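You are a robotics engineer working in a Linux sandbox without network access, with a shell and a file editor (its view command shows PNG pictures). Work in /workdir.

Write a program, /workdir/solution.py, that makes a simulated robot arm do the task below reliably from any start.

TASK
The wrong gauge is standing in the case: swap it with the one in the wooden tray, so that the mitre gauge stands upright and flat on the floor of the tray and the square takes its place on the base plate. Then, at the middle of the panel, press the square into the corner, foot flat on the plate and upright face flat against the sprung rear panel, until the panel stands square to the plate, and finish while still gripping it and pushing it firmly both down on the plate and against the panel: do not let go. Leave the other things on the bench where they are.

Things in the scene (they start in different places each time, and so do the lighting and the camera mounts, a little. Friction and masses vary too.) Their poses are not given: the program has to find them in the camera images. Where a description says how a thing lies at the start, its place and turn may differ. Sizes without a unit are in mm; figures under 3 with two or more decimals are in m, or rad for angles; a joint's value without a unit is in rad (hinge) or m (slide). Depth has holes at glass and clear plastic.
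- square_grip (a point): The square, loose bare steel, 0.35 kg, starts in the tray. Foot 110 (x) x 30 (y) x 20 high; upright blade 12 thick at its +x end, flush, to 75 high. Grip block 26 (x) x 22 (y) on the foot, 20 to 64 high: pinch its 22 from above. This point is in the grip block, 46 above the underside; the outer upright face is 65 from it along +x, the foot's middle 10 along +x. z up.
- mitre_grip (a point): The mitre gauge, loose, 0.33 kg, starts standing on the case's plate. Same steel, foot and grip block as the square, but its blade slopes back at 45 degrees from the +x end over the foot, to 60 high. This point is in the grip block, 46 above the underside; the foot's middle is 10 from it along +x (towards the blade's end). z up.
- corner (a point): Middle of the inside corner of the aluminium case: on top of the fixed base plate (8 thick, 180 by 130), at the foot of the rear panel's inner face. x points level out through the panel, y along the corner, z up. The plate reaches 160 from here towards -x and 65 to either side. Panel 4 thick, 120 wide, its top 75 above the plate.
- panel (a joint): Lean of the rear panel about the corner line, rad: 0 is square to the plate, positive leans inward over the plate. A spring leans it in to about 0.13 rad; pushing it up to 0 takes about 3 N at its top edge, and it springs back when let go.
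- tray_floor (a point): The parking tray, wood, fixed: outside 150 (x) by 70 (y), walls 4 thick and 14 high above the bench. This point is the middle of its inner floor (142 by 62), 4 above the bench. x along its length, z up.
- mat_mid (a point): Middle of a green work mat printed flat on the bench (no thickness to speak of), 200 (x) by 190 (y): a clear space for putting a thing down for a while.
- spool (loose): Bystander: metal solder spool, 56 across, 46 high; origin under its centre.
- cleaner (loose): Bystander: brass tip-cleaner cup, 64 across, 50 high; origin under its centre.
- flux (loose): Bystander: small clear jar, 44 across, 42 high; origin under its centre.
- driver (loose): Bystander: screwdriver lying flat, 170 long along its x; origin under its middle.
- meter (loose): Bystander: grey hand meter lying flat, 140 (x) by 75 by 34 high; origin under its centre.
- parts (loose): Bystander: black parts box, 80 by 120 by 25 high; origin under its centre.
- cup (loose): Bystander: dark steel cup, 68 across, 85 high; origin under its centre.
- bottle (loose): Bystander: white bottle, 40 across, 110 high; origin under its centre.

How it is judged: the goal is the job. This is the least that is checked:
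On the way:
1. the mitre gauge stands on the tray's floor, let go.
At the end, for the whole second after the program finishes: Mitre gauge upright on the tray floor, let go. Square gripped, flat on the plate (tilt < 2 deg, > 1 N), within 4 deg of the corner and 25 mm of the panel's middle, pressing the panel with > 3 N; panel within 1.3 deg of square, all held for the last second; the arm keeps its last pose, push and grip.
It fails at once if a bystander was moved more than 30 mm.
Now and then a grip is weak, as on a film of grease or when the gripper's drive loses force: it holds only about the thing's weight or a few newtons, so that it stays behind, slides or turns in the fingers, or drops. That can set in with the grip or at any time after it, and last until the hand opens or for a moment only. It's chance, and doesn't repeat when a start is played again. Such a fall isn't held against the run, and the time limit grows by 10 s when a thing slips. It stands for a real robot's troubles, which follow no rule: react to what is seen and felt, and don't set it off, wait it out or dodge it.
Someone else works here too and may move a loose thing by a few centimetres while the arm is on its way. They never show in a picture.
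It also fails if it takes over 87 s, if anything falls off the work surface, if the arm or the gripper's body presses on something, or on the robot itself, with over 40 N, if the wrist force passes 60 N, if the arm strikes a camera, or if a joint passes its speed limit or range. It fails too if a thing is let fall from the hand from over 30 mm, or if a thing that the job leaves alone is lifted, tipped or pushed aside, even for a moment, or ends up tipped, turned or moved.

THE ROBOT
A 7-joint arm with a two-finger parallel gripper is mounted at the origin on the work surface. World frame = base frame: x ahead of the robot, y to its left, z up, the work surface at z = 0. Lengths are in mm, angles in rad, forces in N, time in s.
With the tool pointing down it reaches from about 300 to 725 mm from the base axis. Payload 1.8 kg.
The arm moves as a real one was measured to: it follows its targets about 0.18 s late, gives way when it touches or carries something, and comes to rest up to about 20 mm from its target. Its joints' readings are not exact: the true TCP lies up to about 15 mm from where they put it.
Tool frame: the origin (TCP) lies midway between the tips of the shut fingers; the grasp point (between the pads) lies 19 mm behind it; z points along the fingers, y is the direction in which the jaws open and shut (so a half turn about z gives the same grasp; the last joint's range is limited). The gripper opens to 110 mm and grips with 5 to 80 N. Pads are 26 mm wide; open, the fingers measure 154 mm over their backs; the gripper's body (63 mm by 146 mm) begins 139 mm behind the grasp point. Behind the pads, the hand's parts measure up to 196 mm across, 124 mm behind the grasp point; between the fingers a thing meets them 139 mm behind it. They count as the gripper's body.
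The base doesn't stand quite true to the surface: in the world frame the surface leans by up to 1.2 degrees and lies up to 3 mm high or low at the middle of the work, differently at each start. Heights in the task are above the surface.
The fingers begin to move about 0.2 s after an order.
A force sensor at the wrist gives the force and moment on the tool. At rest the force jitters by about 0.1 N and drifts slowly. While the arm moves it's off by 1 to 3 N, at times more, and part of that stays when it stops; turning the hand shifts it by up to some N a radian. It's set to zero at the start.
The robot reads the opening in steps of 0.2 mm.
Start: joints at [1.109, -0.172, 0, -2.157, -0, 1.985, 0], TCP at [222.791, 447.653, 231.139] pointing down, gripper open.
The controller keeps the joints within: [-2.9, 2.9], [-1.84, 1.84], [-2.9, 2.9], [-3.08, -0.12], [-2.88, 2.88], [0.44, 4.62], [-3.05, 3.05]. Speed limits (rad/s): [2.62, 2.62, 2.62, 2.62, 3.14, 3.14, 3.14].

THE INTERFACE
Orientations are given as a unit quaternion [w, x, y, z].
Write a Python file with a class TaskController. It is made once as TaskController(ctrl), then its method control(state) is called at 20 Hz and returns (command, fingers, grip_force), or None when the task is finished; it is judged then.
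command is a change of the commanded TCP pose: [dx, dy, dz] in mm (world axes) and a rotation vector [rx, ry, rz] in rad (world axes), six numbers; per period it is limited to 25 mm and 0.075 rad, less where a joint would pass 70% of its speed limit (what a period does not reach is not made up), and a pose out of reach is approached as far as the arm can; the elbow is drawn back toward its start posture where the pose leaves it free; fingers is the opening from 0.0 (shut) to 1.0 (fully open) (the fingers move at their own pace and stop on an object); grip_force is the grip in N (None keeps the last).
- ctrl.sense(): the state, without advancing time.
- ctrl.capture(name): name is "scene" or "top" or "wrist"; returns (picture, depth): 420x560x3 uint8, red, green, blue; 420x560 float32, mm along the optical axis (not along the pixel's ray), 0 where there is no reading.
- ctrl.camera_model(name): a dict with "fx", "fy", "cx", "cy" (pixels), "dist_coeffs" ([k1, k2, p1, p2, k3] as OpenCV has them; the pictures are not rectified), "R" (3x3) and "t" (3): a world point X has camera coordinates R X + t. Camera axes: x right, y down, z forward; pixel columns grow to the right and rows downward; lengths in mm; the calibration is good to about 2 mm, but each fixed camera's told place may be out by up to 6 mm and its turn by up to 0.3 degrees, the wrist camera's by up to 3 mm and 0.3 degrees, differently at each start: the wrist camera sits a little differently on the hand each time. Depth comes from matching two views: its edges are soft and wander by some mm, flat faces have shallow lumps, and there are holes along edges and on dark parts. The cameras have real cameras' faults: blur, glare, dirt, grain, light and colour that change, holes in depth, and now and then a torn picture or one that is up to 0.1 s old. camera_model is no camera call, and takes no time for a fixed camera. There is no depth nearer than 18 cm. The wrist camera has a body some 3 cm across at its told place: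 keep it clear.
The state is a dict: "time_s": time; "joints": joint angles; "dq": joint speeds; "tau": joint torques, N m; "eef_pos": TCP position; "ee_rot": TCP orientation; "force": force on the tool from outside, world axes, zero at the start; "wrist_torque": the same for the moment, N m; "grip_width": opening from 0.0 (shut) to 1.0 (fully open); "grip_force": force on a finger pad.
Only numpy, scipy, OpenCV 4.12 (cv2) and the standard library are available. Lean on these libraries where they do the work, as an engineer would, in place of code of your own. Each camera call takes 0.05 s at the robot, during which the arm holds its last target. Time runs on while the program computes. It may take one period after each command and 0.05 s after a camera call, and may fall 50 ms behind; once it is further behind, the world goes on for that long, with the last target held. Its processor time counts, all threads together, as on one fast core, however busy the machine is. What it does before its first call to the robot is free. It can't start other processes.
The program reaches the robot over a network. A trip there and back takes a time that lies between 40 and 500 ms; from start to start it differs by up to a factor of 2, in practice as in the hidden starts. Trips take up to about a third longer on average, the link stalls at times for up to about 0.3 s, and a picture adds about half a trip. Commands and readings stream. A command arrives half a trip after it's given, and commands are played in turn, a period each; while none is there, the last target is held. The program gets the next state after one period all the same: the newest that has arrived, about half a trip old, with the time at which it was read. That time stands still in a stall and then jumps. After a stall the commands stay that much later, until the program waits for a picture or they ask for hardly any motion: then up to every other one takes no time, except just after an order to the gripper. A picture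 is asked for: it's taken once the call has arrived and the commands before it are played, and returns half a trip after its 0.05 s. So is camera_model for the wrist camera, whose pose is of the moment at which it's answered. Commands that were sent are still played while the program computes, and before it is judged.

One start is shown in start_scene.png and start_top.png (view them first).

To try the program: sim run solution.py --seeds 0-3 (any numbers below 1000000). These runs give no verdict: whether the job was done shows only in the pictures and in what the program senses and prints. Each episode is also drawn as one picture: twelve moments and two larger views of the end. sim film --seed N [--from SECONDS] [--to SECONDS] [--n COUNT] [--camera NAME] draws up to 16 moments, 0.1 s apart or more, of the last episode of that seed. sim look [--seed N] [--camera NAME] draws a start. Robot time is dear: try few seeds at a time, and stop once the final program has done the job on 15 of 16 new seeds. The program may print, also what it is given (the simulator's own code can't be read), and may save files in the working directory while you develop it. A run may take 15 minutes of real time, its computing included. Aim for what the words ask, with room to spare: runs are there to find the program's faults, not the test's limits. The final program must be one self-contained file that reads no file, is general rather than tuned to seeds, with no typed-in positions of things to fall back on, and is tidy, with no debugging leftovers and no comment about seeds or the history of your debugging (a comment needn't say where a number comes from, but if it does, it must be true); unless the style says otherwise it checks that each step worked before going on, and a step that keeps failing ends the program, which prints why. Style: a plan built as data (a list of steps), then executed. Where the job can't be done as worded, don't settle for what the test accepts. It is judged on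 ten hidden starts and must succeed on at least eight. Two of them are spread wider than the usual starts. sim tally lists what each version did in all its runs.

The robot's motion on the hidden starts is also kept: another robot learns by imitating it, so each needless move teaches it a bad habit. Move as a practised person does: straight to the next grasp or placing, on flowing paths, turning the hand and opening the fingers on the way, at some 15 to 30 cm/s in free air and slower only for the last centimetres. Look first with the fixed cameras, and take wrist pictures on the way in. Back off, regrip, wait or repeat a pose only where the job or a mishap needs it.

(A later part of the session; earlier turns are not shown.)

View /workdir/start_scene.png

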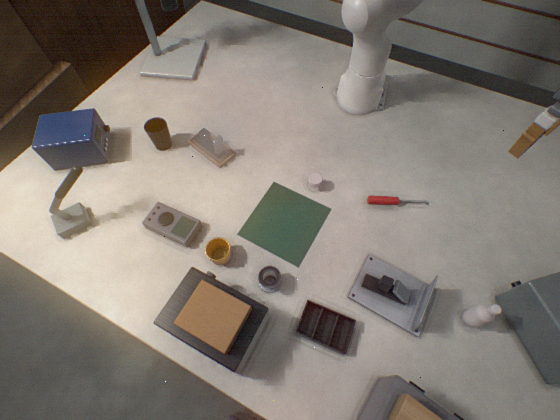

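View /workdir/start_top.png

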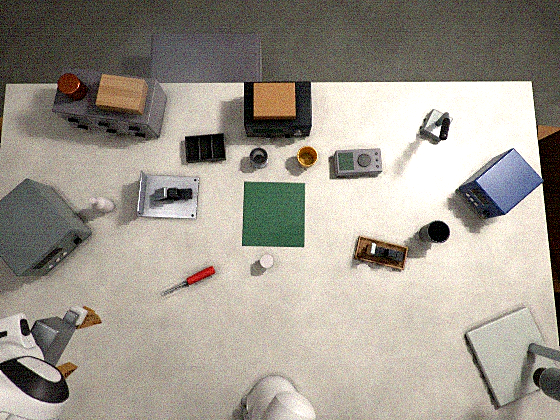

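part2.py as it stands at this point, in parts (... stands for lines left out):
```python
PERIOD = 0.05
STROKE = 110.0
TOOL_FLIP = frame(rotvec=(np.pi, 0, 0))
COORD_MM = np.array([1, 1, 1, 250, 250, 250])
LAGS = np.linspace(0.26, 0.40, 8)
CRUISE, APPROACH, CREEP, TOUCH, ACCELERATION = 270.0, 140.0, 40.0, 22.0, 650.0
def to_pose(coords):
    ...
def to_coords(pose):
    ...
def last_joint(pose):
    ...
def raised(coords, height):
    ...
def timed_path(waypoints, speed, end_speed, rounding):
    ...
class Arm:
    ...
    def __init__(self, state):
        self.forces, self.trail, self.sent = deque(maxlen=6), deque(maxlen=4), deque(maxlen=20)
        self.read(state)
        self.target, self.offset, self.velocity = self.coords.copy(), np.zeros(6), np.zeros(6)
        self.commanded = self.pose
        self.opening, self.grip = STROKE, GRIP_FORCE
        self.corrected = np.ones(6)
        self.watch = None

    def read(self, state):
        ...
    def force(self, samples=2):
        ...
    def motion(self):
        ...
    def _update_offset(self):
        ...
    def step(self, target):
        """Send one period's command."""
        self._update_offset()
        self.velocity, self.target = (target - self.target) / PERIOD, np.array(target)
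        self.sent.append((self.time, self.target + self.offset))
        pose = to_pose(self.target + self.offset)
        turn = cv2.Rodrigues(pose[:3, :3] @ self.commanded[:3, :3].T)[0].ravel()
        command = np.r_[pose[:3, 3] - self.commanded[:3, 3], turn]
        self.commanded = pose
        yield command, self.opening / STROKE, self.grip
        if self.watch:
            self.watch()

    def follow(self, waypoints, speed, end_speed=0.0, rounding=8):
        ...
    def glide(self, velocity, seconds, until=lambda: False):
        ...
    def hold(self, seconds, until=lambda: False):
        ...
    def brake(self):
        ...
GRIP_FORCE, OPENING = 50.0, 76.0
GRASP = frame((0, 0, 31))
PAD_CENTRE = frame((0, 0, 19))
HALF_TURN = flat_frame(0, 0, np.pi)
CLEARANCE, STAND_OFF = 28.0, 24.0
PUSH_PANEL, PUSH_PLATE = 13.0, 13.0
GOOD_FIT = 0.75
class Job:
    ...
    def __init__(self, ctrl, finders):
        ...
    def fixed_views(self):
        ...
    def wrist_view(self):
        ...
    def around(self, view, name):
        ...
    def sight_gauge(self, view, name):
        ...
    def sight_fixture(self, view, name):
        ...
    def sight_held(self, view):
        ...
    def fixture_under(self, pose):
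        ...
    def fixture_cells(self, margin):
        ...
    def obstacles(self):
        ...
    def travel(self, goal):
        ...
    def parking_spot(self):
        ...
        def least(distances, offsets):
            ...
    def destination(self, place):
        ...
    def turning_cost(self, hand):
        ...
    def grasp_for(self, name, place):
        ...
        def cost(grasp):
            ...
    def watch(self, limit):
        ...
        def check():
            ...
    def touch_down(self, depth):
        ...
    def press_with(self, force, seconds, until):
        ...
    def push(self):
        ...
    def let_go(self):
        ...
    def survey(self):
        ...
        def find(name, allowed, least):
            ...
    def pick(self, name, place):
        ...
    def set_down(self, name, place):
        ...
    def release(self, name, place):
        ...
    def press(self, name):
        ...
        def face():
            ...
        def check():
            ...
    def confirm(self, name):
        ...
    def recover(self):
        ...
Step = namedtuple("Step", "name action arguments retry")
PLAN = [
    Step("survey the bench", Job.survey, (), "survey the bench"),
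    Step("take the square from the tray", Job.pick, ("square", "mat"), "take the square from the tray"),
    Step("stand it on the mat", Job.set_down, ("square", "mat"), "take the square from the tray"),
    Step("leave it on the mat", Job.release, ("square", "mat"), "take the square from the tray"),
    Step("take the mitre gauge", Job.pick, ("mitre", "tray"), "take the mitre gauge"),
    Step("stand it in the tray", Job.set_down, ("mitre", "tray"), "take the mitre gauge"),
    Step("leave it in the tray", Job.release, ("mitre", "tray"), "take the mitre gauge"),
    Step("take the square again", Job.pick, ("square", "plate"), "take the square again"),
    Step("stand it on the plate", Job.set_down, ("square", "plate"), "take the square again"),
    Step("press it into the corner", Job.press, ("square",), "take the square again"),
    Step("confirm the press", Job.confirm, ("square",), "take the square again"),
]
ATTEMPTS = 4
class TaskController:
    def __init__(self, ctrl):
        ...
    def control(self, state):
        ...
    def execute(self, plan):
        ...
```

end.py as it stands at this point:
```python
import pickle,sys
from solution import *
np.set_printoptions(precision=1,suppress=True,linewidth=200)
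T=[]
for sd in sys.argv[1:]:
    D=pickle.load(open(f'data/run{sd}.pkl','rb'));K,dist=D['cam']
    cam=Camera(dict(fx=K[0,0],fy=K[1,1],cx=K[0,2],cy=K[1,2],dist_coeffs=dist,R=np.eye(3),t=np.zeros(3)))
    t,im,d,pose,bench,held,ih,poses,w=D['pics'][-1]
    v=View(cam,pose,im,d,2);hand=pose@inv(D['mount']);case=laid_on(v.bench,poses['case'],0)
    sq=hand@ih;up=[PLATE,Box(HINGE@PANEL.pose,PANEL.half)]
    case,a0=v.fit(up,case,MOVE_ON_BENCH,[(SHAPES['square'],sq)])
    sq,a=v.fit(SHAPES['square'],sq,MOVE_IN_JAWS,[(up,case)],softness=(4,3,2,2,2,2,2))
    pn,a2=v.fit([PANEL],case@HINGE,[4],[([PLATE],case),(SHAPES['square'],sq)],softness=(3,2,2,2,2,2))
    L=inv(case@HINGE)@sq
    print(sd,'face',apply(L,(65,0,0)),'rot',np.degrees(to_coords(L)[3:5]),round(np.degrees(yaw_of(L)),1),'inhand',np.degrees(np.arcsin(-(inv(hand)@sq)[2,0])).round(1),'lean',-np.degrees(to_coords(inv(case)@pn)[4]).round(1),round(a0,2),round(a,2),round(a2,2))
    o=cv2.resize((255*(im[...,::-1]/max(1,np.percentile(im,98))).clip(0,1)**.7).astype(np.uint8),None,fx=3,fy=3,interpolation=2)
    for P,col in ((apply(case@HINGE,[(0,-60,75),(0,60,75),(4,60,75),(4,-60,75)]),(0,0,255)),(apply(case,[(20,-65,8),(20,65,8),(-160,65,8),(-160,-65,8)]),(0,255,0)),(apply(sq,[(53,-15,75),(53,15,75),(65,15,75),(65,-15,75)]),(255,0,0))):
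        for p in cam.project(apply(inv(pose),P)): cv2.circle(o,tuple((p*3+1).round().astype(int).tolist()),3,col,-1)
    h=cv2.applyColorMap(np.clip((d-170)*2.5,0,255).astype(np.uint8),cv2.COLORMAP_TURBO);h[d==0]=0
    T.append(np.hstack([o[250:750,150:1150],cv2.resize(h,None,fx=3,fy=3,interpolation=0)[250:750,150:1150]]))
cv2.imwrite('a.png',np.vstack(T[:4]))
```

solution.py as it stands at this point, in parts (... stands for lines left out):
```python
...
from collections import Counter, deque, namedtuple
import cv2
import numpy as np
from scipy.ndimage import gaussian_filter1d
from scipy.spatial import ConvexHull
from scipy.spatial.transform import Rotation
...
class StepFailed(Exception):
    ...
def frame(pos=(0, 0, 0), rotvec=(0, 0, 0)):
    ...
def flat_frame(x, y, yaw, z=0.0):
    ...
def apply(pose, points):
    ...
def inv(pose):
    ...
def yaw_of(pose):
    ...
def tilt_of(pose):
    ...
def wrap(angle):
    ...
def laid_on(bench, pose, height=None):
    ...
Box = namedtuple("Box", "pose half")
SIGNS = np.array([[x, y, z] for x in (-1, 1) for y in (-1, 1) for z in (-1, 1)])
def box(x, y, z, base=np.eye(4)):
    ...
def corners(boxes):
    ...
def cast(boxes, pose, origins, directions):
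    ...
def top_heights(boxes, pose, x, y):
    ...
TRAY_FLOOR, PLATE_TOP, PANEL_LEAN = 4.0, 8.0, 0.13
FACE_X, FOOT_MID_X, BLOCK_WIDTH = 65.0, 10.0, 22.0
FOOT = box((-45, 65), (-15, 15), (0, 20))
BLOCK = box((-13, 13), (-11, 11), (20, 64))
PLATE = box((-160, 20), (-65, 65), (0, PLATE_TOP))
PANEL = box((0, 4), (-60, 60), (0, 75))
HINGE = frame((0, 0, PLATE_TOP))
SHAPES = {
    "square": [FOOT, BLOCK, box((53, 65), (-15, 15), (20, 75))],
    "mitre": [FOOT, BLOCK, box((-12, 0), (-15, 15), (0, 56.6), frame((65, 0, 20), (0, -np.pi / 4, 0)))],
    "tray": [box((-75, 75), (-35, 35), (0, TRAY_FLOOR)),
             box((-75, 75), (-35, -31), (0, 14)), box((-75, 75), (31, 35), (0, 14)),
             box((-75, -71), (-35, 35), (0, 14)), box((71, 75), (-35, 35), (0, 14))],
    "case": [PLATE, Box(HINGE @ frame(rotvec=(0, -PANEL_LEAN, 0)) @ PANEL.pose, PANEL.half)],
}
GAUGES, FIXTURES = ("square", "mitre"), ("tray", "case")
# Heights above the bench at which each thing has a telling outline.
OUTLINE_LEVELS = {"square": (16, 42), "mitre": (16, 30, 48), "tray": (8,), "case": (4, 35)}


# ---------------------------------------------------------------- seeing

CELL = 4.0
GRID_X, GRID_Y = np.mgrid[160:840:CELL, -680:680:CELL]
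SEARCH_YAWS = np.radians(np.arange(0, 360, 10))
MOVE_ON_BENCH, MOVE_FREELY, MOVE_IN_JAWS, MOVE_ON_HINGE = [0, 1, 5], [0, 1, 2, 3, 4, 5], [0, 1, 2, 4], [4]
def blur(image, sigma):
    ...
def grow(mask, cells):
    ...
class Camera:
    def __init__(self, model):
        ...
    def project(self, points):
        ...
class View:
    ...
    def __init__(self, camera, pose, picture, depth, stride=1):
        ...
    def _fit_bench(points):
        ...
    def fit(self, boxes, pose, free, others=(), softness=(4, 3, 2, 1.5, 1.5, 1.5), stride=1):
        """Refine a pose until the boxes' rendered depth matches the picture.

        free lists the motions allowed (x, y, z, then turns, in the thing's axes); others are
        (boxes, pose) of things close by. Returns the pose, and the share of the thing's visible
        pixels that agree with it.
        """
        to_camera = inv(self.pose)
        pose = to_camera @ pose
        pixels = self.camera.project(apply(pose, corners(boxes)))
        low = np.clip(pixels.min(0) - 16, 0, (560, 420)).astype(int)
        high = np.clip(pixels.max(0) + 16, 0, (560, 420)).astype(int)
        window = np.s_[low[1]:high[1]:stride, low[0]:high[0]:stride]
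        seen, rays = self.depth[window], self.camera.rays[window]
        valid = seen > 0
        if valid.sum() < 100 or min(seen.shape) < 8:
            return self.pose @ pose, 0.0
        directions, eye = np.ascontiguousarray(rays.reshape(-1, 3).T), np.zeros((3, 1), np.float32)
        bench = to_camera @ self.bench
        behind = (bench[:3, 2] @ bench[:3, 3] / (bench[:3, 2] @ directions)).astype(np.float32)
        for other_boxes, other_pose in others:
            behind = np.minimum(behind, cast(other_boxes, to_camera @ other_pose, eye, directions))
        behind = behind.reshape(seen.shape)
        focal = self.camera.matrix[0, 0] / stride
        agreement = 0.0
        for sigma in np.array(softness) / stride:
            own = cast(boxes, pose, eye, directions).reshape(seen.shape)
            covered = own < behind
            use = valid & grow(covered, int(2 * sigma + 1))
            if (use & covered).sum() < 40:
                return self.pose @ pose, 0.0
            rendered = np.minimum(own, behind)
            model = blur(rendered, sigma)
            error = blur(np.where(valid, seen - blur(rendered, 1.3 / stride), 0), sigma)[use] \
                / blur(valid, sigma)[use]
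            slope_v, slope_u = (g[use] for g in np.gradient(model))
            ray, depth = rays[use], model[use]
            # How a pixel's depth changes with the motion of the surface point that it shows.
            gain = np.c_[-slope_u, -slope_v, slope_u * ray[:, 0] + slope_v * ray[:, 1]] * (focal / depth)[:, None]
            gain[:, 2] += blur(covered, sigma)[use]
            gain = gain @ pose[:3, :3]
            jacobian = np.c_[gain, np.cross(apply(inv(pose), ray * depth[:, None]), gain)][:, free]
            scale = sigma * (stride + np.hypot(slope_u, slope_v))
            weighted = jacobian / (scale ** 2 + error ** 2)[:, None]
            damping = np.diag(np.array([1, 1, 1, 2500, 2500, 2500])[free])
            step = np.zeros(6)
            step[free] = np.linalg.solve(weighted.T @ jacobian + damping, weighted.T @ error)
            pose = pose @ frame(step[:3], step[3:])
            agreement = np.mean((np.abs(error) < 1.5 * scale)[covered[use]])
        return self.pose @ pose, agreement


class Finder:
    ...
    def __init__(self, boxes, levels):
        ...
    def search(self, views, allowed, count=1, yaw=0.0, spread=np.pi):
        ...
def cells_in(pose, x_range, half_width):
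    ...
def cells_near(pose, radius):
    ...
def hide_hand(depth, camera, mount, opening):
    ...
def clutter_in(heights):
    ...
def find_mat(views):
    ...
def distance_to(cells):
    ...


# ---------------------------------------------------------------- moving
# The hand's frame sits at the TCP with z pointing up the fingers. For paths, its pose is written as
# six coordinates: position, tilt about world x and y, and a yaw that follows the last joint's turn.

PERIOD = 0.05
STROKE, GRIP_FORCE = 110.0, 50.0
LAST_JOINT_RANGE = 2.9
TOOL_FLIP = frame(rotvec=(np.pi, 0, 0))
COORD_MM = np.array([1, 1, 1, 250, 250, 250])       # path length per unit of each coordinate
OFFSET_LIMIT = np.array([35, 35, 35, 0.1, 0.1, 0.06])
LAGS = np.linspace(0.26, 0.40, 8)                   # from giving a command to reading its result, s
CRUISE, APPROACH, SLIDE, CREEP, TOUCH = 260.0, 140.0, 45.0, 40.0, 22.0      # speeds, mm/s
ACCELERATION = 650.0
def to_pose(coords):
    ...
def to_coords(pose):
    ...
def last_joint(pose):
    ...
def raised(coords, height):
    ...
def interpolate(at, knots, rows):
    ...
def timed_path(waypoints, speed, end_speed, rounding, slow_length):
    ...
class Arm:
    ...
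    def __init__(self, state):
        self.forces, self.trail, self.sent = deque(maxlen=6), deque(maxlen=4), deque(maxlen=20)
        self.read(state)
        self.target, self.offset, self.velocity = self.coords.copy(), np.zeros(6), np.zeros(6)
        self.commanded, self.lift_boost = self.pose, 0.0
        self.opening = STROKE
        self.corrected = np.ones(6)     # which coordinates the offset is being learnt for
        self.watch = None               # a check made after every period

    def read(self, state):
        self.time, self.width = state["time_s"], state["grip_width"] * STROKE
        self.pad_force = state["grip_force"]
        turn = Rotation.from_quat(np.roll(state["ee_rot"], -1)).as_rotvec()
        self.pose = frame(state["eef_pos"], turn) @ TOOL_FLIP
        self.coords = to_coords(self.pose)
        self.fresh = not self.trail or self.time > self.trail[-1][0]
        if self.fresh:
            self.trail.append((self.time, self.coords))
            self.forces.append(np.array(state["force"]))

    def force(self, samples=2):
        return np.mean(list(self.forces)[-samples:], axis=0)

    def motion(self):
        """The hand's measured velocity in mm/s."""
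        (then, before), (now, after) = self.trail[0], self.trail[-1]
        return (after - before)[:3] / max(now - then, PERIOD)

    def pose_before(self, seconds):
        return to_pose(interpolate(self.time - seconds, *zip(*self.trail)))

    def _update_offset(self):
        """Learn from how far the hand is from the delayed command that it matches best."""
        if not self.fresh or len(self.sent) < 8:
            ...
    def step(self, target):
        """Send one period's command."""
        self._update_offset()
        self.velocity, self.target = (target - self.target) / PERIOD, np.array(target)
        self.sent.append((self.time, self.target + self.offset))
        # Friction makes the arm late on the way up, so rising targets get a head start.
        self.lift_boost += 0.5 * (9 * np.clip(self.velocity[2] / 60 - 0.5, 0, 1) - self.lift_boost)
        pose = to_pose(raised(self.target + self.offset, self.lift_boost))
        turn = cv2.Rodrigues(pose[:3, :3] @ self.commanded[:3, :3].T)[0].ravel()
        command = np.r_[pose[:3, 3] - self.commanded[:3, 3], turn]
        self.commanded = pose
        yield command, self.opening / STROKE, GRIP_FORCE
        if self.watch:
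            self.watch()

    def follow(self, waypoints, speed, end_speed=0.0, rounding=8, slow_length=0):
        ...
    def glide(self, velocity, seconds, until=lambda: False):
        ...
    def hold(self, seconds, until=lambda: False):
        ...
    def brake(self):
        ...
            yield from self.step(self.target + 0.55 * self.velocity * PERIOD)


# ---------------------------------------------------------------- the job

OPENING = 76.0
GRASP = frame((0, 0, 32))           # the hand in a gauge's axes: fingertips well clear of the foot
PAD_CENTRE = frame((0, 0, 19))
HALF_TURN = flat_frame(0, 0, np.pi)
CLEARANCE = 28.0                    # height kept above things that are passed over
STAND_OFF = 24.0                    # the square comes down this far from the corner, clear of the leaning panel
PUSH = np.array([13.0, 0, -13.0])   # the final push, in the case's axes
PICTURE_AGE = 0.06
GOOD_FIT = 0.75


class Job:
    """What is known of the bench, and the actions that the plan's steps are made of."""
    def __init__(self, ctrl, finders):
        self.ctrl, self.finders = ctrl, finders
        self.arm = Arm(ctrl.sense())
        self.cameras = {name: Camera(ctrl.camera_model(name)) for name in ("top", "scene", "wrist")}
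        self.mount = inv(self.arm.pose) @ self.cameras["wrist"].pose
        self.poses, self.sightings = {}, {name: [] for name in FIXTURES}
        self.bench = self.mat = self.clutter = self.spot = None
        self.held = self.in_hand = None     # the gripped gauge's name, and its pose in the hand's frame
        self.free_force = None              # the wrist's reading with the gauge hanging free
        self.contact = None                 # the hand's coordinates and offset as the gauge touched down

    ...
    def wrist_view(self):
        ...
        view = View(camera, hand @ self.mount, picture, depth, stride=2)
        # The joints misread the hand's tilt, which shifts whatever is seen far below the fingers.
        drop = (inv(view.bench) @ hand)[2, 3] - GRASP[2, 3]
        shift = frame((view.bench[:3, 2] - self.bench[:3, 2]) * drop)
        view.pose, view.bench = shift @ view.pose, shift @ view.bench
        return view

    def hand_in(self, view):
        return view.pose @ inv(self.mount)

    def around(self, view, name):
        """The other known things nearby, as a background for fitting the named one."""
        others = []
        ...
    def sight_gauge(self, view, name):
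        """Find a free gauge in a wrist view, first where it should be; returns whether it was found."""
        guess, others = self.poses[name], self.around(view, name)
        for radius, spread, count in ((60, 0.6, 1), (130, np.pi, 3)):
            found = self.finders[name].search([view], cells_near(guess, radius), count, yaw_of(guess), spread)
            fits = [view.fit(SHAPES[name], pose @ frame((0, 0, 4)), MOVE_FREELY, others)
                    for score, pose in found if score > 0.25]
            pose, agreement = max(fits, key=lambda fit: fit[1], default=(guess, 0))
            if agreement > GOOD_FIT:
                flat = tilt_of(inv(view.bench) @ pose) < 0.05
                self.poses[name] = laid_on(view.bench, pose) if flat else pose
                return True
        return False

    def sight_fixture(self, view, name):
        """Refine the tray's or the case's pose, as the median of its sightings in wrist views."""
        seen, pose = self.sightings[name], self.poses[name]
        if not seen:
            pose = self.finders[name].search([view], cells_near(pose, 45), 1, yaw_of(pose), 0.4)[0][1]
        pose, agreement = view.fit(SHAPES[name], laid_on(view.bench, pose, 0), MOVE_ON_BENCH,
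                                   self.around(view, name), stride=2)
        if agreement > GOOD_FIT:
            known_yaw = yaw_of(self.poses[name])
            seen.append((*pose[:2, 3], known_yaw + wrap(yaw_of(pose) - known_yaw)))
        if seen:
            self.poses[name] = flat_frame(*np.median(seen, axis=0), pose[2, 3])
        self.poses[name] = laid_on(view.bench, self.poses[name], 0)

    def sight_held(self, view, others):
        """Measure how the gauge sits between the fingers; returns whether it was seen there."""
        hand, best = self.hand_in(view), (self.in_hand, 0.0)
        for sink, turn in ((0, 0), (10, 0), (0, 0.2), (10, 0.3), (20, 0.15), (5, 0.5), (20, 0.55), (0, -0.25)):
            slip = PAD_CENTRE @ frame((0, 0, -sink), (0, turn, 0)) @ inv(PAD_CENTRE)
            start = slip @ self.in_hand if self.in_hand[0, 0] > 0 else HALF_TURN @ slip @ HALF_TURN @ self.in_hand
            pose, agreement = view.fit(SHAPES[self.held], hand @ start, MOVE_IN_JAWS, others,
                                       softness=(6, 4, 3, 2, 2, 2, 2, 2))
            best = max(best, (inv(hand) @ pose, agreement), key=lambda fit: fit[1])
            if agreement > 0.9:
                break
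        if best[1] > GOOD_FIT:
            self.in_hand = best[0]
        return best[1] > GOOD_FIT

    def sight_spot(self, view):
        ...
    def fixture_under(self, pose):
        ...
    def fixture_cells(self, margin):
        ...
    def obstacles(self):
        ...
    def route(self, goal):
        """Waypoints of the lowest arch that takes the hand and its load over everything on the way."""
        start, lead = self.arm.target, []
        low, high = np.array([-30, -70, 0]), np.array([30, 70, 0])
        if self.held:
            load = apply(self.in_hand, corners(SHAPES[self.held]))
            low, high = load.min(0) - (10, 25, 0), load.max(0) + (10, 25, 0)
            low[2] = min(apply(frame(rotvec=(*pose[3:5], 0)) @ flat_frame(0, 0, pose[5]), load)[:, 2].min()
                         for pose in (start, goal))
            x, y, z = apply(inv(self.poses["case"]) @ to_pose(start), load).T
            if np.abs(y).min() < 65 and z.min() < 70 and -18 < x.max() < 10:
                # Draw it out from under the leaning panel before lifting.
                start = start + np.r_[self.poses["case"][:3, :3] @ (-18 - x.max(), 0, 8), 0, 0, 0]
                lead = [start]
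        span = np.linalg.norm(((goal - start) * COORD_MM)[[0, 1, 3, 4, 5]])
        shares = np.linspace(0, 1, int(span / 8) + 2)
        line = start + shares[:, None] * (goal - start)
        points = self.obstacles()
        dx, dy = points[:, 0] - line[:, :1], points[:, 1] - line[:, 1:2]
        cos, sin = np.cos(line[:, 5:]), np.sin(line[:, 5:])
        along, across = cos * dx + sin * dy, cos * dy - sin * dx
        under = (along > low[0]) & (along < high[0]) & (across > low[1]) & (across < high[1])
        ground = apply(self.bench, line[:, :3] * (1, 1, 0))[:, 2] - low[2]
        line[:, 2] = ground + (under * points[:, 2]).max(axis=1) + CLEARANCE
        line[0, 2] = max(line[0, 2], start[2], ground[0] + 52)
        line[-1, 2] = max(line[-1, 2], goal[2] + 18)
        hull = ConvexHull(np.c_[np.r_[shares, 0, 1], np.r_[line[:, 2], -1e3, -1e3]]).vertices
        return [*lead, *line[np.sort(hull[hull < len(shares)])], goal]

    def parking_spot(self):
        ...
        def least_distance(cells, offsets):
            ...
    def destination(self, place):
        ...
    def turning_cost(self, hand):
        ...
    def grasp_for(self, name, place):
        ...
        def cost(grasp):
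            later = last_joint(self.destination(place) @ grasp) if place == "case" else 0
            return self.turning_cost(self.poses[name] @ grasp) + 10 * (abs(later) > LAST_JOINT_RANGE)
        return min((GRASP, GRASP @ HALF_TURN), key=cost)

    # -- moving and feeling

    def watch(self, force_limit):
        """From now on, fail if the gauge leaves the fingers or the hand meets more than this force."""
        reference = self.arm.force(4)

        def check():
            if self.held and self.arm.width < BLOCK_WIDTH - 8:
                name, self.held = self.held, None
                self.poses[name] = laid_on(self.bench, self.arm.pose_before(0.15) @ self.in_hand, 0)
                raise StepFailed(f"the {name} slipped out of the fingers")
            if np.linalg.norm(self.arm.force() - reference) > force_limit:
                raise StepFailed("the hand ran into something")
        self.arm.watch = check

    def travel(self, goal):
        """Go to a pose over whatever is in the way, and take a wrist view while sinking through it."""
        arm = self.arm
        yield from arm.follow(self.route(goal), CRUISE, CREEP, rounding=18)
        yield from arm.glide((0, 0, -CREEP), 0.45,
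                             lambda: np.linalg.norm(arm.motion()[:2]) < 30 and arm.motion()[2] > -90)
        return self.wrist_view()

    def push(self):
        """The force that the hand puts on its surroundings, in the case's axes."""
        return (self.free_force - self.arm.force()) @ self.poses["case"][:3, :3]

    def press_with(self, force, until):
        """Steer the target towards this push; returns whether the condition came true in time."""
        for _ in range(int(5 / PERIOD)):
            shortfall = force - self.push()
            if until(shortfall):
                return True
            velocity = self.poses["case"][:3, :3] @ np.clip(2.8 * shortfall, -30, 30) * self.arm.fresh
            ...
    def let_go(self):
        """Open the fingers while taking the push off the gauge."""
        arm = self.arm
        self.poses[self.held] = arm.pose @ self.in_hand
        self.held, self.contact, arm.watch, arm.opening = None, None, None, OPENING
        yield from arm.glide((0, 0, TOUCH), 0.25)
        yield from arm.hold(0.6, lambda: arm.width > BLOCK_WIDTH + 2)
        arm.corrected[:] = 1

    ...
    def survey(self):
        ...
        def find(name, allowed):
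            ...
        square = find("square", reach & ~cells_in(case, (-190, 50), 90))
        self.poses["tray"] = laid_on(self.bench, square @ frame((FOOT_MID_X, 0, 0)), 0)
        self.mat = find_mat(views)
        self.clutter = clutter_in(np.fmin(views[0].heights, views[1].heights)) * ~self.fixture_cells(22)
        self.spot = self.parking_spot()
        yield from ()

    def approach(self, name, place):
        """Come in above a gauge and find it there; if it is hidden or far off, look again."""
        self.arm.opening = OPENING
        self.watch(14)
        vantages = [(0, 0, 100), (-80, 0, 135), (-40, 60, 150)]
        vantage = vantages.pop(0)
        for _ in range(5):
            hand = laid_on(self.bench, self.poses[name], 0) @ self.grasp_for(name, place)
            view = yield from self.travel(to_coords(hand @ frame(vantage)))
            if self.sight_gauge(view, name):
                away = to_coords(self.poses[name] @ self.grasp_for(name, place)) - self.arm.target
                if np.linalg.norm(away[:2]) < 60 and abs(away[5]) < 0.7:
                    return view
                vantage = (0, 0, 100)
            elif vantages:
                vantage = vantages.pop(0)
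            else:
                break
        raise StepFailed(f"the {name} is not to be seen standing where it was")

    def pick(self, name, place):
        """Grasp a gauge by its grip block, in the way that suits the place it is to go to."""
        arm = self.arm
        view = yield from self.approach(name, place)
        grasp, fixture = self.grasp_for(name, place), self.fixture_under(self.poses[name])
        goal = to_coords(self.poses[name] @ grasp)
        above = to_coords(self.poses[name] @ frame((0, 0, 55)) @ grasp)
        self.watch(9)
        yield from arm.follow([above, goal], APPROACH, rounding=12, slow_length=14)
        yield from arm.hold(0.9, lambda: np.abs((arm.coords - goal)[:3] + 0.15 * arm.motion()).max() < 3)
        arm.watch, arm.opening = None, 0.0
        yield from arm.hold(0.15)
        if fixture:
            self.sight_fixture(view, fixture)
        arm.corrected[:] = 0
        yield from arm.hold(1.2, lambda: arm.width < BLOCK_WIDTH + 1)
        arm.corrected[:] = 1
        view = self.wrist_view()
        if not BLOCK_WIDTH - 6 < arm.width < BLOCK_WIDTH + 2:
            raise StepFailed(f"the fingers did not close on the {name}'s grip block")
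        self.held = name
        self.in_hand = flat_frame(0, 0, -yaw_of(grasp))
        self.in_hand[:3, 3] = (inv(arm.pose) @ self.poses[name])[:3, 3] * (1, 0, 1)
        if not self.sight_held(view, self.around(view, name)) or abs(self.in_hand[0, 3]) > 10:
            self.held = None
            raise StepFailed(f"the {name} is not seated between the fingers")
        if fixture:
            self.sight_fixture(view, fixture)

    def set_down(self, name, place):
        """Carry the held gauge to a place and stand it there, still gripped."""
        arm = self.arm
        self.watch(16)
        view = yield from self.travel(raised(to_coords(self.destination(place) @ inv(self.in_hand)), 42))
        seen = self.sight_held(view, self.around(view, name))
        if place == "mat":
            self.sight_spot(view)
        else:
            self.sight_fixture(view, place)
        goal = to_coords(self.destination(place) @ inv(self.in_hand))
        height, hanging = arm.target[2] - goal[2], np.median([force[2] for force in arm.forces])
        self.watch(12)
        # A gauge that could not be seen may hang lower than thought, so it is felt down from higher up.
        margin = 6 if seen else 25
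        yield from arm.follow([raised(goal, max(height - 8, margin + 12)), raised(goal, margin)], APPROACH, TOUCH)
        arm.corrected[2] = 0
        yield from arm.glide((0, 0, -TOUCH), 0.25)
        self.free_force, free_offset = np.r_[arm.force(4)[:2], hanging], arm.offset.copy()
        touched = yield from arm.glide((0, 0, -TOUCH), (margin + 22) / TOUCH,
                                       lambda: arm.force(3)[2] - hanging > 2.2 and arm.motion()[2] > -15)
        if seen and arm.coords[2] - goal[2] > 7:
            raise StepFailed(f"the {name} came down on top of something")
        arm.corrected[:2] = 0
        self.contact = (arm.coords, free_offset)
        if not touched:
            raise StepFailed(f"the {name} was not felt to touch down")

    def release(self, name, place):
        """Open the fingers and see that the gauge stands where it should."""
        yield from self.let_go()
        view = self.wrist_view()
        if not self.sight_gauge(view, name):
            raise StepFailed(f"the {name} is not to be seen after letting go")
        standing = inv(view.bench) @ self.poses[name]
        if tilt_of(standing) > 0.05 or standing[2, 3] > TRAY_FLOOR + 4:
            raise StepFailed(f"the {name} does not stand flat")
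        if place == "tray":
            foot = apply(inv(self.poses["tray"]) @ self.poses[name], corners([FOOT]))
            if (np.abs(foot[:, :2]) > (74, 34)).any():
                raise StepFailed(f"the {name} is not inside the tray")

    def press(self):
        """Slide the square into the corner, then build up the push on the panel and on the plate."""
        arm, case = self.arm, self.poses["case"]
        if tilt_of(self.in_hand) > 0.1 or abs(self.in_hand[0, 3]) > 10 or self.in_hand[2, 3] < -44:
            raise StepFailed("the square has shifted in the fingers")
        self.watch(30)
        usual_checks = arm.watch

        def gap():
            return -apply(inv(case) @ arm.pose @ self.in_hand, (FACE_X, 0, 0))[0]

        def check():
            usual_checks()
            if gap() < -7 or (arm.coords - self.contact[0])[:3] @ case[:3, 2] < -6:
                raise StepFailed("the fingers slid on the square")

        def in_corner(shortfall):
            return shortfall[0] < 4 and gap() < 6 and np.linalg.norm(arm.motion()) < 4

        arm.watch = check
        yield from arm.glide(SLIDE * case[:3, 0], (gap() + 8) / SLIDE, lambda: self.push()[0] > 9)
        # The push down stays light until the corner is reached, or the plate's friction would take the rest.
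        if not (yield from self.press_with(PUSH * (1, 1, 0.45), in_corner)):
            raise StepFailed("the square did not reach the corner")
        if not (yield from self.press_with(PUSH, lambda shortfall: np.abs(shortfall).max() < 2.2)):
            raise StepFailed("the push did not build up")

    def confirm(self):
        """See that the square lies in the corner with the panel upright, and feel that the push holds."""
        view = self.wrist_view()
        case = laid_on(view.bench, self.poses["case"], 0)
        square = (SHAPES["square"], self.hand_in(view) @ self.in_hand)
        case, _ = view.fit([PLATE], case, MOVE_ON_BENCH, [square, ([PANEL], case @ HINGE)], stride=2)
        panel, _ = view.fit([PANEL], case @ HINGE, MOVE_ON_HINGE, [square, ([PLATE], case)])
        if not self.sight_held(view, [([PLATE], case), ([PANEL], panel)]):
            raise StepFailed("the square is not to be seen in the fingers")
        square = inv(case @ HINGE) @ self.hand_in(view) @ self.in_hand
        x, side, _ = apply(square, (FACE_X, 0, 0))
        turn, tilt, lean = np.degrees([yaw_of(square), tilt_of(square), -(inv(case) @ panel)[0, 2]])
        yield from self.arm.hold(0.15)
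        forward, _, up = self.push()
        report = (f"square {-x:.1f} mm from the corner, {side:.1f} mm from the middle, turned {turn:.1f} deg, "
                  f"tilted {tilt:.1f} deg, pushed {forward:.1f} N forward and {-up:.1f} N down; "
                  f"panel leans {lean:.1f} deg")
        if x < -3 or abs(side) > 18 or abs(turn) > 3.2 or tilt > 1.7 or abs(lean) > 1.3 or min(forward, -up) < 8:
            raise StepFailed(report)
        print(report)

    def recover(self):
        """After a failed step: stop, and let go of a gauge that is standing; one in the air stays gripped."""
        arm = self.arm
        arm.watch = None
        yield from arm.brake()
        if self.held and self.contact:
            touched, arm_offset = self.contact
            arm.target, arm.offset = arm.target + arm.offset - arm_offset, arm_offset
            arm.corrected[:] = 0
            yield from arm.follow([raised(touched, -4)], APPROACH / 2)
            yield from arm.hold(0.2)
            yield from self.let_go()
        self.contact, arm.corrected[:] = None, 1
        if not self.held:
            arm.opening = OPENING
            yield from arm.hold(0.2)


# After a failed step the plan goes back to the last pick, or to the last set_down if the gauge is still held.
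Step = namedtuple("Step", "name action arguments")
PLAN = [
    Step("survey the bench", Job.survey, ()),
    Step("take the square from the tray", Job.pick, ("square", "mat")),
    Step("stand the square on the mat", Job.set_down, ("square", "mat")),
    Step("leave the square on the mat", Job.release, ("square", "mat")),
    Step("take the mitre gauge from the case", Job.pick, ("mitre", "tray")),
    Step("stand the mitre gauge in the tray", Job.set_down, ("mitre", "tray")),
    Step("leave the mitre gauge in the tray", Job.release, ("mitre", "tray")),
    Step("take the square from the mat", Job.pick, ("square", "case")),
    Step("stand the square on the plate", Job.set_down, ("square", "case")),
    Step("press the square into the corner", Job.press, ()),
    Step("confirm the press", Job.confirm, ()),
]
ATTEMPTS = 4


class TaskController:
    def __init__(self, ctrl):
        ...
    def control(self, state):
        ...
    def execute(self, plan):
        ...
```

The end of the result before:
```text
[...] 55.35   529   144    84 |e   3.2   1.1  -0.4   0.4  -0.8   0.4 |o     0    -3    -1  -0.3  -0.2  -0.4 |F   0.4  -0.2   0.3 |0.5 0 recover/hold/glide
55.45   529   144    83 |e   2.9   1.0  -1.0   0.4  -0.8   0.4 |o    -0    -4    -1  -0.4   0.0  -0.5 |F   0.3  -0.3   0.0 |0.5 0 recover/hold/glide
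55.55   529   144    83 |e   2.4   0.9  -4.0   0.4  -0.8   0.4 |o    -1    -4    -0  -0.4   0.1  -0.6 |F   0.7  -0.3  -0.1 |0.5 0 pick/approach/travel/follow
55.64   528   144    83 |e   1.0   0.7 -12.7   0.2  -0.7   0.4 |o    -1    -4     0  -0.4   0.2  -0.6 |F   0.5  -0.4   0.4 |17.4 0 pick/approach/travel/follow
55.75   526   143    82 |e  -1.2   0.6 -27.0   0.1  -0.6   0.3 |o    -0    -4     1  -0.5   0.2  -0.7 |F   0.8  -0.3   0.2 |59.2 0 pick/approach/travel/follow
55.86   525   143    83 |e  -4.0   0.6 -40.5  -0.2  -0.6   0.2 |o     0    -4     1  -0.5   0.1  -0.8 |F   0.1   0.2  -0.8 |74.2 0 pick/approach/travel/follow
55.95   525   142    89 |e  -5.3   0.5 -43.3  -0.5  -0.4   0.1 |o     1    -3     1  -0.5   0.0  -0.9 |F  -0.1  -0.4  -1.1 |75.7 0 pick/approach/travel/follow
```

```bash
cd /workdir; cat > ed.py <<'E'
s=open('solution.py').read()
def rep(a,b,n=1):
    global s
    assert s.count(a)==n,(a,s.count(a)); s=s.replace(a,b)
def between(a,b,new):
    global s
    i=s.index(a);j=s.index(b,i);s=s[:i]+new+s[j:]
def save(): open('solution.py','w').write(s)
E
python3 - <<'E'
exec(open('ed.py').read())
rep('''            use = valid & grow(covered, int(2 * sigma + 1))
''','''            hidden, border = behind < own - 3, int(2 * sigma + 1)
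            use = valid & grow(covered, border) & ~grow(hidden & np.isfinite(own), border)
''')
rep("STROKE, GRIP_FORCE = 110.0, 50.0","STROKE, GRIP_FORCE, HARDEST_GRIP = 110.0, 50.0, 80.0")
rep("        self.opening = STROKE\n","        self.opening, self.grip = STROKE, GRIP_FORCE\n")
rep("yield command, self.opening / STROKE, GRIP_FORCE","yield command, self.opening / STROKE, self.grip")
rep('''        self.forces, self.trail, self.sent = deque(maxlen=6), deque(maxlen=4), deque(maxlen=20)
''','''        self.forces, self.pad_forces = deque(maxlen=6), deque(maxlen=2)
        self.trail, self.sent = deque(maxlen=4), deque(maxlen=20)
''')
rep('''        self.pad_force = state["grip_force"]
''','')
rep('''            self.forces.append(np.array(state["force"]))
''','''            self.forces.append(np.array(state["force"]))
            self.pad_forces.append(state["grip_force"])
''')
rep('''    def pose_before(''','''    def calm(self):
        """Whether the hand is close to its target and slow enough for a picture."""
        motion, behind = self.motion(), np.linalg.norm((self.coords - self.target) * COORD_MM)
        return self.fresh and behind < 28 and np.linalg.norm(motion[:2]) < 30 and -85 < motion[2] < 25

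    def pose_before(''')
rep("STAND_OFF = 24.0 ","STAND_OFF = 27.0 ")
rep("PUSH = np.array([13.0, 0, -13.0]) ","PUSH = np.array([15.0, 0, -18.0]) ")
rep("        self.contact = None                 # the hand's coordinates and offset as the gauge touched down",
    "        self.contact = None                 # the hand's coordinates and offset, while the held gauge stands")
rep('''    def hand_in(self, view):''','''    def look(self, sees):
        """A wrist view, and whether sees(view) was satisfied; one spoilt picture is taken again."""
        for _ in range(2):
            view = self.wrist_view()
            if sees(view):
                return view, True
        return view, False

    def hand_in(self, view):''')
between("        if agreement > GOOD_FIT:\n            known_yaw","    def sight_held",'''        if agreement > GOOD_FIT:
            seen.append(to_coords(pose))
        median = to_pose(np.median(seen, axis=0)) if seen else self.poses[name]
        self.poses[name] = median @ frame((0, 0, -(inv(view.bench) @ median)[2, 3]))

''')
rep('''    def sight_held(self, view, others):''','''    def sight_held(self, view, others=None):''')
rep('''        hand, best = self.hand_in(view), (self.in_hand, 0.0)
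''','''        hand, best = self.hand_in(view), (self.in_hand, 0.0)
        others = others or self.around(view, self.held)
''')
rep('''        line[-1, 2] = max(line[-1, 2], goal[2] + 18)
''','''        line[-1, 2] = max(line[-1, 2], goal[2] + min(18, span / 4))
''')
between("    def watch(self","    def push(self",'''    def watch(self, force_limit):
        """From now on, fail if the grip gives way or the hand meets more than this force."""
        arm, reference = self.arm, self.arm.force(4)

        def check():
            if self.contact and arm.target[2] > self.contact[0][2] + 25:
                self.contact = None
            if self.held and arm.width < BLOCK_WIDTH - 8:
                name, self.held = self.held, None
                self.poses[name] = laid_on(self.bench, arm.pose_before(0.15) @ self.in_hand, 0)
                raise StepFailed(f"the {name} slipped out of the fingers")
            if self.held and max(arm.pad_forces) < 0.6 * GRIP_FORCE:
                if self.contact:
                    raise StepFailed("the grip has gone weak")
                arm.grip = HARDEST_GRIP
            if np.linalg.norm(arm.force() - reference) > force_limit:
                raise StepFailed("the hand ran into something")
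        arm.watch = check

    def travel(self, goal):
        """Go to a pose over whatever is in the way, and sink on through it until calm enough to look."""
        arm = self.arm
        yield from arm.follow(self.route(goal), CRUISE, CREEP, rounding=18)
        if not (yield from arm.glide((0, 0, -CREEP), 0.4, arm.calm)):
            yield from arm.hold(1.0, arm.calm)

''')
rep("        yield from arm.hold(0.6, lambda: arm.width > BLOCK_WIDTH + 2)\n","        yield from arm.hold(0.8, lambda: arm.width > BLOCK_WIDTH + 2)\n")
between("    def approach(self","    def recover(self",'''    def approach(self, name, place):
        """Come in above a gauge and find it there; if it is hidden or far off, look again."""
        arm = self.arm
        arm.opening, arm.grip = OPENING, GRIP_FORCE
        self.watch(14)

        def within_reach():
            away = inv(self.poses[name] @ self.grasp_for(name, place)) @ arm.pose
            x, y, z = np.abs(away[:3, 3])
            if z < 50:
                return x < 35 and y < 16 and abs(yaw_of(away)) < 0.3 and arm.width > OPENING - 10
            return np.hypot(x, y) < 60 and z < 125 and abs(yaw_of(away)) < 0.7

        vantages = [ABOVE_GRASP, (-80, 0, 135), (-40, 60, 150)]
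        vantage = None if within_reach() and arm.calm() else vantages.pop(0)
        for _ in range(5):
            if vantage:
                hand = laid_on(self.bench, self.poses[name], 0) @ self.grasp_for(name, place)
                yield from self.travel(to_coords(hand @ frame(vantage)))
            view, seen = self.look(lambda view: self.sight_gauge(view, name))
            if seen and within_reach():
                return view
            if not seen and not vantages:
                break
            vantage = ABOVE_GRASP if seen else vantages.pop(0)
        raise StepFailed(f"the {name} is not to be seen standing where it was")

    def pick(self, name, place):
        """Grasp a gauge by its grip block, in the way that suits the place it is to go to."""
        arm = self.arm
        view = yield from self.approach(name, place)
        grasp, fixture = self.grasp_for(name, place), self.fixture_under(self.poses[name])
        goal = to_coords(self.poses[name] @ grasp)
        above = to_coords(self.poses[name] @ frame((0, 0, np.clip(arm.target[2] - goal[2] - 8, 0, 55))) @ grasp)
        self.watch(9)
        yield from arm.follow([above, goal], APPROACH, rounding=12, slow_length=12)
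        yield from arm.hold(0.9, lambda: np.abs((arm.coords - goal)[:3] + 0.2 * arm.motion()).max() < 3)
        arm.watch, arm.opening = None, 0.0
        yield from arm.hold(0.15)
        if fixture:
            self.sight_fixture(view, fixture)
        arm.corrected[:] = 0
        yield from arm.hold(1.2, lambda: arm.width < BLOCK_WIDTH + 1)
        self.held, self.contact = name, (arm.coords, arm.offset.copy())
        self.in_hand = flat_frame(0, 0, -yaw_of(grasp))
        self.in_hand[:3, 3] = (inv(arm.pose) @ self.poses[name])[:3, 3] * (1, 0, 1)
        view, seen = self.look(self.sight_held)
        if not BLOCK_WIDTH - 6 < arm.width < BLOCK_WIDTH + 2:
            raise StepFailed(f"the fingers did not close on the {name}'s grip block")
        if not seen or not self.well_seated():
            raise StepFailed(f"the {name} is not seated between the fingers")
        if fixture:
            self.sight_fixture(view, fixture)
        arm.corrected[:] = 1

    def well_seated(self):
        x, _, z = self.in_hand[:3, 3]
        return abs(x) < 10 and abs(z + GRASP[2, 3]) < 10 and tilt_of(self.in_hand) < 0.1

    def set_down(self, name, place):
        """Carry the held gauge to a place and stand it there, still gripped."""
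        arm = self.arm
        self.watch(16)
        goal = to_coords(self.destination(place) @ inv(self.in_hand))
        if place == "case" and np.linalg.norm((goal - arm.coords) * COORD_MM) < 45:
            yield from arm.follow([raised(arm.target + 0.3 * (goal - arm.target), 15), raised(goal, 27)], APPROACH)
            yield from arm.hold(1.0, arm.calm)
        else:
            yield from self.travel(raised(goal, 42))
        view, seen = self.look(self.sight_held)
        if place == "mat":
            self.sight_spot(view)
        else:
            self.sight_fixture(view, place)
        goal = to_coords(self.destination(place) @ inv(self.in_hand))
        height, hanging = arm.target[2] - goal[2], np.median([force[2] for force in arm.forces])
        self.watch(12)
        # A gauge that could not be seen may hang lower than thought, so it is felt down from higher up.
        margin = 6 if seen else 25
        yield from arm.follow([raised(goal, max(height - 8, margin + 12)), raised(goal, margin)], APPROACH, TOUCH)
        arm.corrected[2] = 0
        yield from arm.glide((0, 0, -TOUCH), 0.25)
        self.free_force, free_offset = np.r_[arm.force(4)[:2], hanging], arm.offset.copy()
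        touched = yield from arm.glide((0, 0, -TOUCH), (margin + 22) / TOUCH,
                                       lambda: arm.force(3)[2] - hanging > 2.2 and arm.motion()[2] > -15)
        if seen and arm.coords[2] - goal[2] > 8 and self.sight_held(self.wrist_view()):
            if (inv(self.destination(place)) @ arm.pose @ self.in_hand)[2, 3] > 8:
                raise StepFailed(f"the {name} came down on top of something")
        arm.corrected[:2] = 0
        self.contact = (arm.coords, free_offset)
        if not touched:
            raise StepFailed(f"the {name} was not felt to touch down")

    def release(self, name, place):
        """Open the fingers and see that the gauge stands where it should."""
        yield from self.let_go()
        view, seen = self.look(lambda view: self.sight_gauge(view, name))
        if not seen:
            raise StepFailed(f"the {name} is not to be seen after letting go")
        standing = inv(view.bench) @ self.poses[name]
        if tilt_of(standing) > 0.05 or standing[2, 3] > TRAY_FLOOR + 4:
            raise StepFailed(f"the {name} does not stand flat")
        if place == "tray":
            foot = apply(inv(self.poses["tray"]) @ self.poses[name], corners([FOOT]))
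            if (np.abs(foot[:, :2]) > (74, 34)).any():
                raise StepFailed(f"the {name} is not inside the tray")

    def press(self):
        """Slide the square into the corner, then build up the push on the panel and on the plate."""
        arm, case = self.arm, self.poses["case"]
        if not self.well_seated():
            raise StepFailed("the square has shifted in the fingers")
        self.watch(35)
        usual_checks = arm.watch

        def gap():
            return -apply(inv(case) @ arm.pose @ self.in_hand, (FACE_X, 0, 0))[0]

        def check():
            usual_checks()
            if gap() < -7 or (arm.coords - self.contact[0])[:3] @ case[:3, 2] < -6:
                raise StepFailed("the fingers slid on the square")

        def in_corner(shortfall):
            return shortfall[0] < 4.5 and gap() < 6 and np.linalg.norm(arm.motion()) < 4

        arm.watch = check
        yield from arm.glide(SLIDE * case[:3, 0], (gap() + 10) / SLIDE, lambda: self.push()[0] > 9)
        # The push down stays light until the corner is reached, or the plate's friction would take the rest.
        if not (yield from self.press_with(PUSH * (1, 1, 0.35), in_corner)):
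            raise StepFailed("the square did not reach the corner")
        if not (yield from self.press_with(PUSH, lambda shortfall: np.abs(shortfall).max() < 2.5)):
            raise StepFailed("the push did not build up")

    def sight_corner(self, view):
        """The square's pose in the corner's axes (None if it is not seen), and the panel's lean."""
        square = (SHAPES["square"], self.hand_in(view) @ self.in_hand)
        case = laid_on(view.bench, self.poses["case"], 0)
        case, _ = view.fit(UPRIGHT_CASE, case, MOVE_ON_BENCH, [square], stride=2)
        case, _ = view.fit([PLATE], case, MOVE_ON_BENCH, [square, ([PANEL], case @ HINGE)], softness=(2, 1.5, 1.5))
        panel, _ = view.fit([PANEL], case @ HINGE, MOVE_ON_HINGE, [square, ([PLATE], case)])
        seen = self.sight_held(view, [([PLATE], case), ([PANEL], panel)])
        return inv(case @ HINGE) @ self.hand_in(view) @ self.in_hand if seen else None, -(inv(case) @ panel)[0, 2]

    def confirm(self):
        """See that the square lies flat in the corner, levelling it if need be, and feel that the push holds."""
        arm, report = self.arm, "the square is not to be seen in the fingers"
        for patience in (1.0, 1.0, 1.25, 1.5):
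            square, lean = self.sight_corner(self.wrist_view())
            yield from arm.hold(0.15)
            if square is None:
                continue
            x, side, _ = apply(square, (FACE_X, 0, 0))
            turn, tilt, lean = np.degrees([yaw_of(square), tilt_of(square), lean])
            pitch = np.degrees(-square[2, 0])
            forward, _, up = self.push()
            report = (f"square {-x:.1f} mm from the corner, {side:.1f} mm from the middle, turned {turn:.1f} deg, "
                      f"tilted {tilt:.1f} deg, pushed {forward:.1f} N forward and {-up:.1f} N down; "
                      f"panel leans {lean:.1f} deg")
            if x < -3 or abs(side) > 18 or abs(turn) > 3.2 or not self.well_seated():
                break
            if max(abs(pitch) / 0.8, tilt / 1.2, abs(lean) / 1.0) < patience and min(forward, -up) > 10:
                print(report)
                return
            level = laid_on(np.eye(4), square) @ inv(square)
            axes, started = self.poses["case"][:3, :3], arm.time
            arm.target[3:5] = arm.coords[3:5] + (axes @ Rotation.from_matrix(level[:3, :3]).as_rotvec())[:2]
            yield from self.press_with(PUSH, lambda shortfall: np.abs(shortfall).max() < 2.5 and (
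                np.linalg.norm((arm.coords - arm.target)[3:5]) < 0.006 or arm.time > started + 2.5))
        raise StepFailed(report)

''')
rep("PAD_CENTRE =","ABOVE_GRASP = (0, 0, 100)\nPAD_CENTRE =")
rep("GAUGES, FIXTURES","UPRIGHT_CASE = [PLATE, Box(HINGE @ PANEL.pose, PANEL.half)]\nGAUGES, FIXTURES")
rep('''            arm.opening = OPENING
            yield from arm.hold(0.2)
''','''            arm.opening = OPENING
            yield from arm.hold(0.8, lambda: arm.width > OPENING - 10)
''')
rep("        self.poses[self.held] = arm.pose @ self.in_hand\n","        self.poses[self.held] = laid_on(self.bench, arm.pose @ self.in_hand)\n")
save()
E
cat > end2.py <<'E'
import pickle,sys,types
from solution import *
np.set_printoptions(precision=1,suppress=True,linewidth=200)
for sd in sys.argv[1:]:
    D=pickle.load(open(f'data/run{sd}.pkl','rb'));K,dist=D['cam']
    cam=Camera(dict(fx=K[0,0],fy=K[1,1],cx=K[0,2],cy=K[1,2],dist_coeffs=dist,R=np.eye(3),t=np.zeros(3)))
    for t,im,d,pose,bench,held,ih,poses,w in D['pics']:
        if held!='square' or 'case' not in poses: continue
        L=inv(poses['case'])@pose@inv(D['mount'])@ih
        if abs(L[0,3]+65)>6 or abs(L[1,3])>30 or L[2,3]>14: continue
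        j=Job.__new__(Job);j.mount=D['mount'];j.poses=poses;j.held=held;j.in_hand=ih
        sq,lean=j.sight_corner(View(cam,pose,im,d,2))
        print(sd,round(t,1),'face',apply(sq,(65,0,0)),'roll,pitch',np.degrees(to_coords(sq)[3:5]),'yaw',round(np.degrees(yaw_of(sq)),1),'lean',round(np.degrees(lean),1))
E
python3 end2.py 1 2 3 4 5 6 7 8
```

```text
1 32.2 face [ 0.4 -6.1  0.2] roll,pitch [-0.5 -0.3] yaw -0.2 lean -0.0
2 30.3 face [ 1.  -3.3  0.2] roll,pitch [ 0.3 -0.4] yaw -0.5 lean -0.2
3 31.2 face [ 0.1 -5.6  0.1] roll,pitch [-0.3  0.5] yaw 0.1 lean -0.7
3 42.2 face [ 0.7 -1.5  0.3] roll,pitch [-0.2 -0.6] yaw -0.3 lean -0.2
3 63.0 face [ 0.  -3.6  0.1] roll,pitch [-0.3  0.4] yaw -0.3 lean -0.4
4 44.2 face [ 0.2 -3.2  0.4] roll,pitch [ 0.3 -0.7] yaw 0.0 lean 0.4
4 55.1 face [0.7 2.1 0.3] roll,pitch [ 0.1 -0.7] yaw -0.1 lean -0.1
4 65.4 face [ 0.7 -0.   0.2] roll,pitch [ 0.1 -0.2] yaw 0.2 lean -0.5
4 75.7 face [ 0.3 -0.7 -0. ] roll,pitch [ 0.2 -0.4] yaw -0.1 lean -0.0
5 33.9 face [-0.5 -9.4 -0.1] roll,pitch [-0.5  0.4] yaw 0.0 lean -0.1
5 46.2 face [ 0.1 -7.1  0. ] roll,pitch [-0.3 -0.1] yaw 0.1 lean -0.3
5 57.0 face [-0.3 -6.6 -0. ] roll,pitch [-0.5  0.2] yaw -0.1 lean -0.1
5 68.2 face [-0.3 -4.7 -0. ] roll,pitch [-0.4  0.2] yaw -0.2 lean -0.0
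6 30.1 face [-0.4 -2.8 -0.4] roll,pitch [-0.1  0.4] yaw -0.4 lean 0.0
6 40.4 face [ 0.2  0.3 -0.2] roll,pitch [-0.1  0. ] yaw -0.1 lean 0.2
6 52.6 face [-0.4 -2.1 -0.2] roll,pitch [0.3 0.4] yaw -0.3 lean 0.0
6 62.6 face [-0.4  1.3 -0.3] roll,pitch [0.  0.3] yaw -0.0 lean 0.3
7 31.2 face [-0.2 -8.2  0.1] roll,pitch [-0.5  0.3] yaw -0.7 lean -0.5
7 42.0 face [-0.4 -2.4 -0.1] roll,pitch [-0.2  0.2] yaw -0.0 lean 0.0
7 53.7 face [-0.5 -5.7 -0. ] roll,pitch [-0.2  0.2] yaw -0.3 lean -0.1
7 64.5 face [-0.1 -6.5  0.1] roll,pitch [ 0.1 -0.1] yaw -0.4 lean -0.1
8 30.4 face [ 0.4 -1.4  0.1] roll,pitch [-0.  -0.3] yaw -0.6 lean -0.1
8 39.4 face [-0.1  1.2 -0.1] roll,pitch [-0.2  0. ] yaw 0.3 lean 0.1
8 49.5 face [-0.1  1.3 -0.1] roll,pitch [-0.3  0.1] yaw 0.1 lean -0.0
8 63.9 face [ 0.3 -1.9 -0. ] roll,pitch [-0.2 -0.1] yaw -0.1 lean -0.2
```

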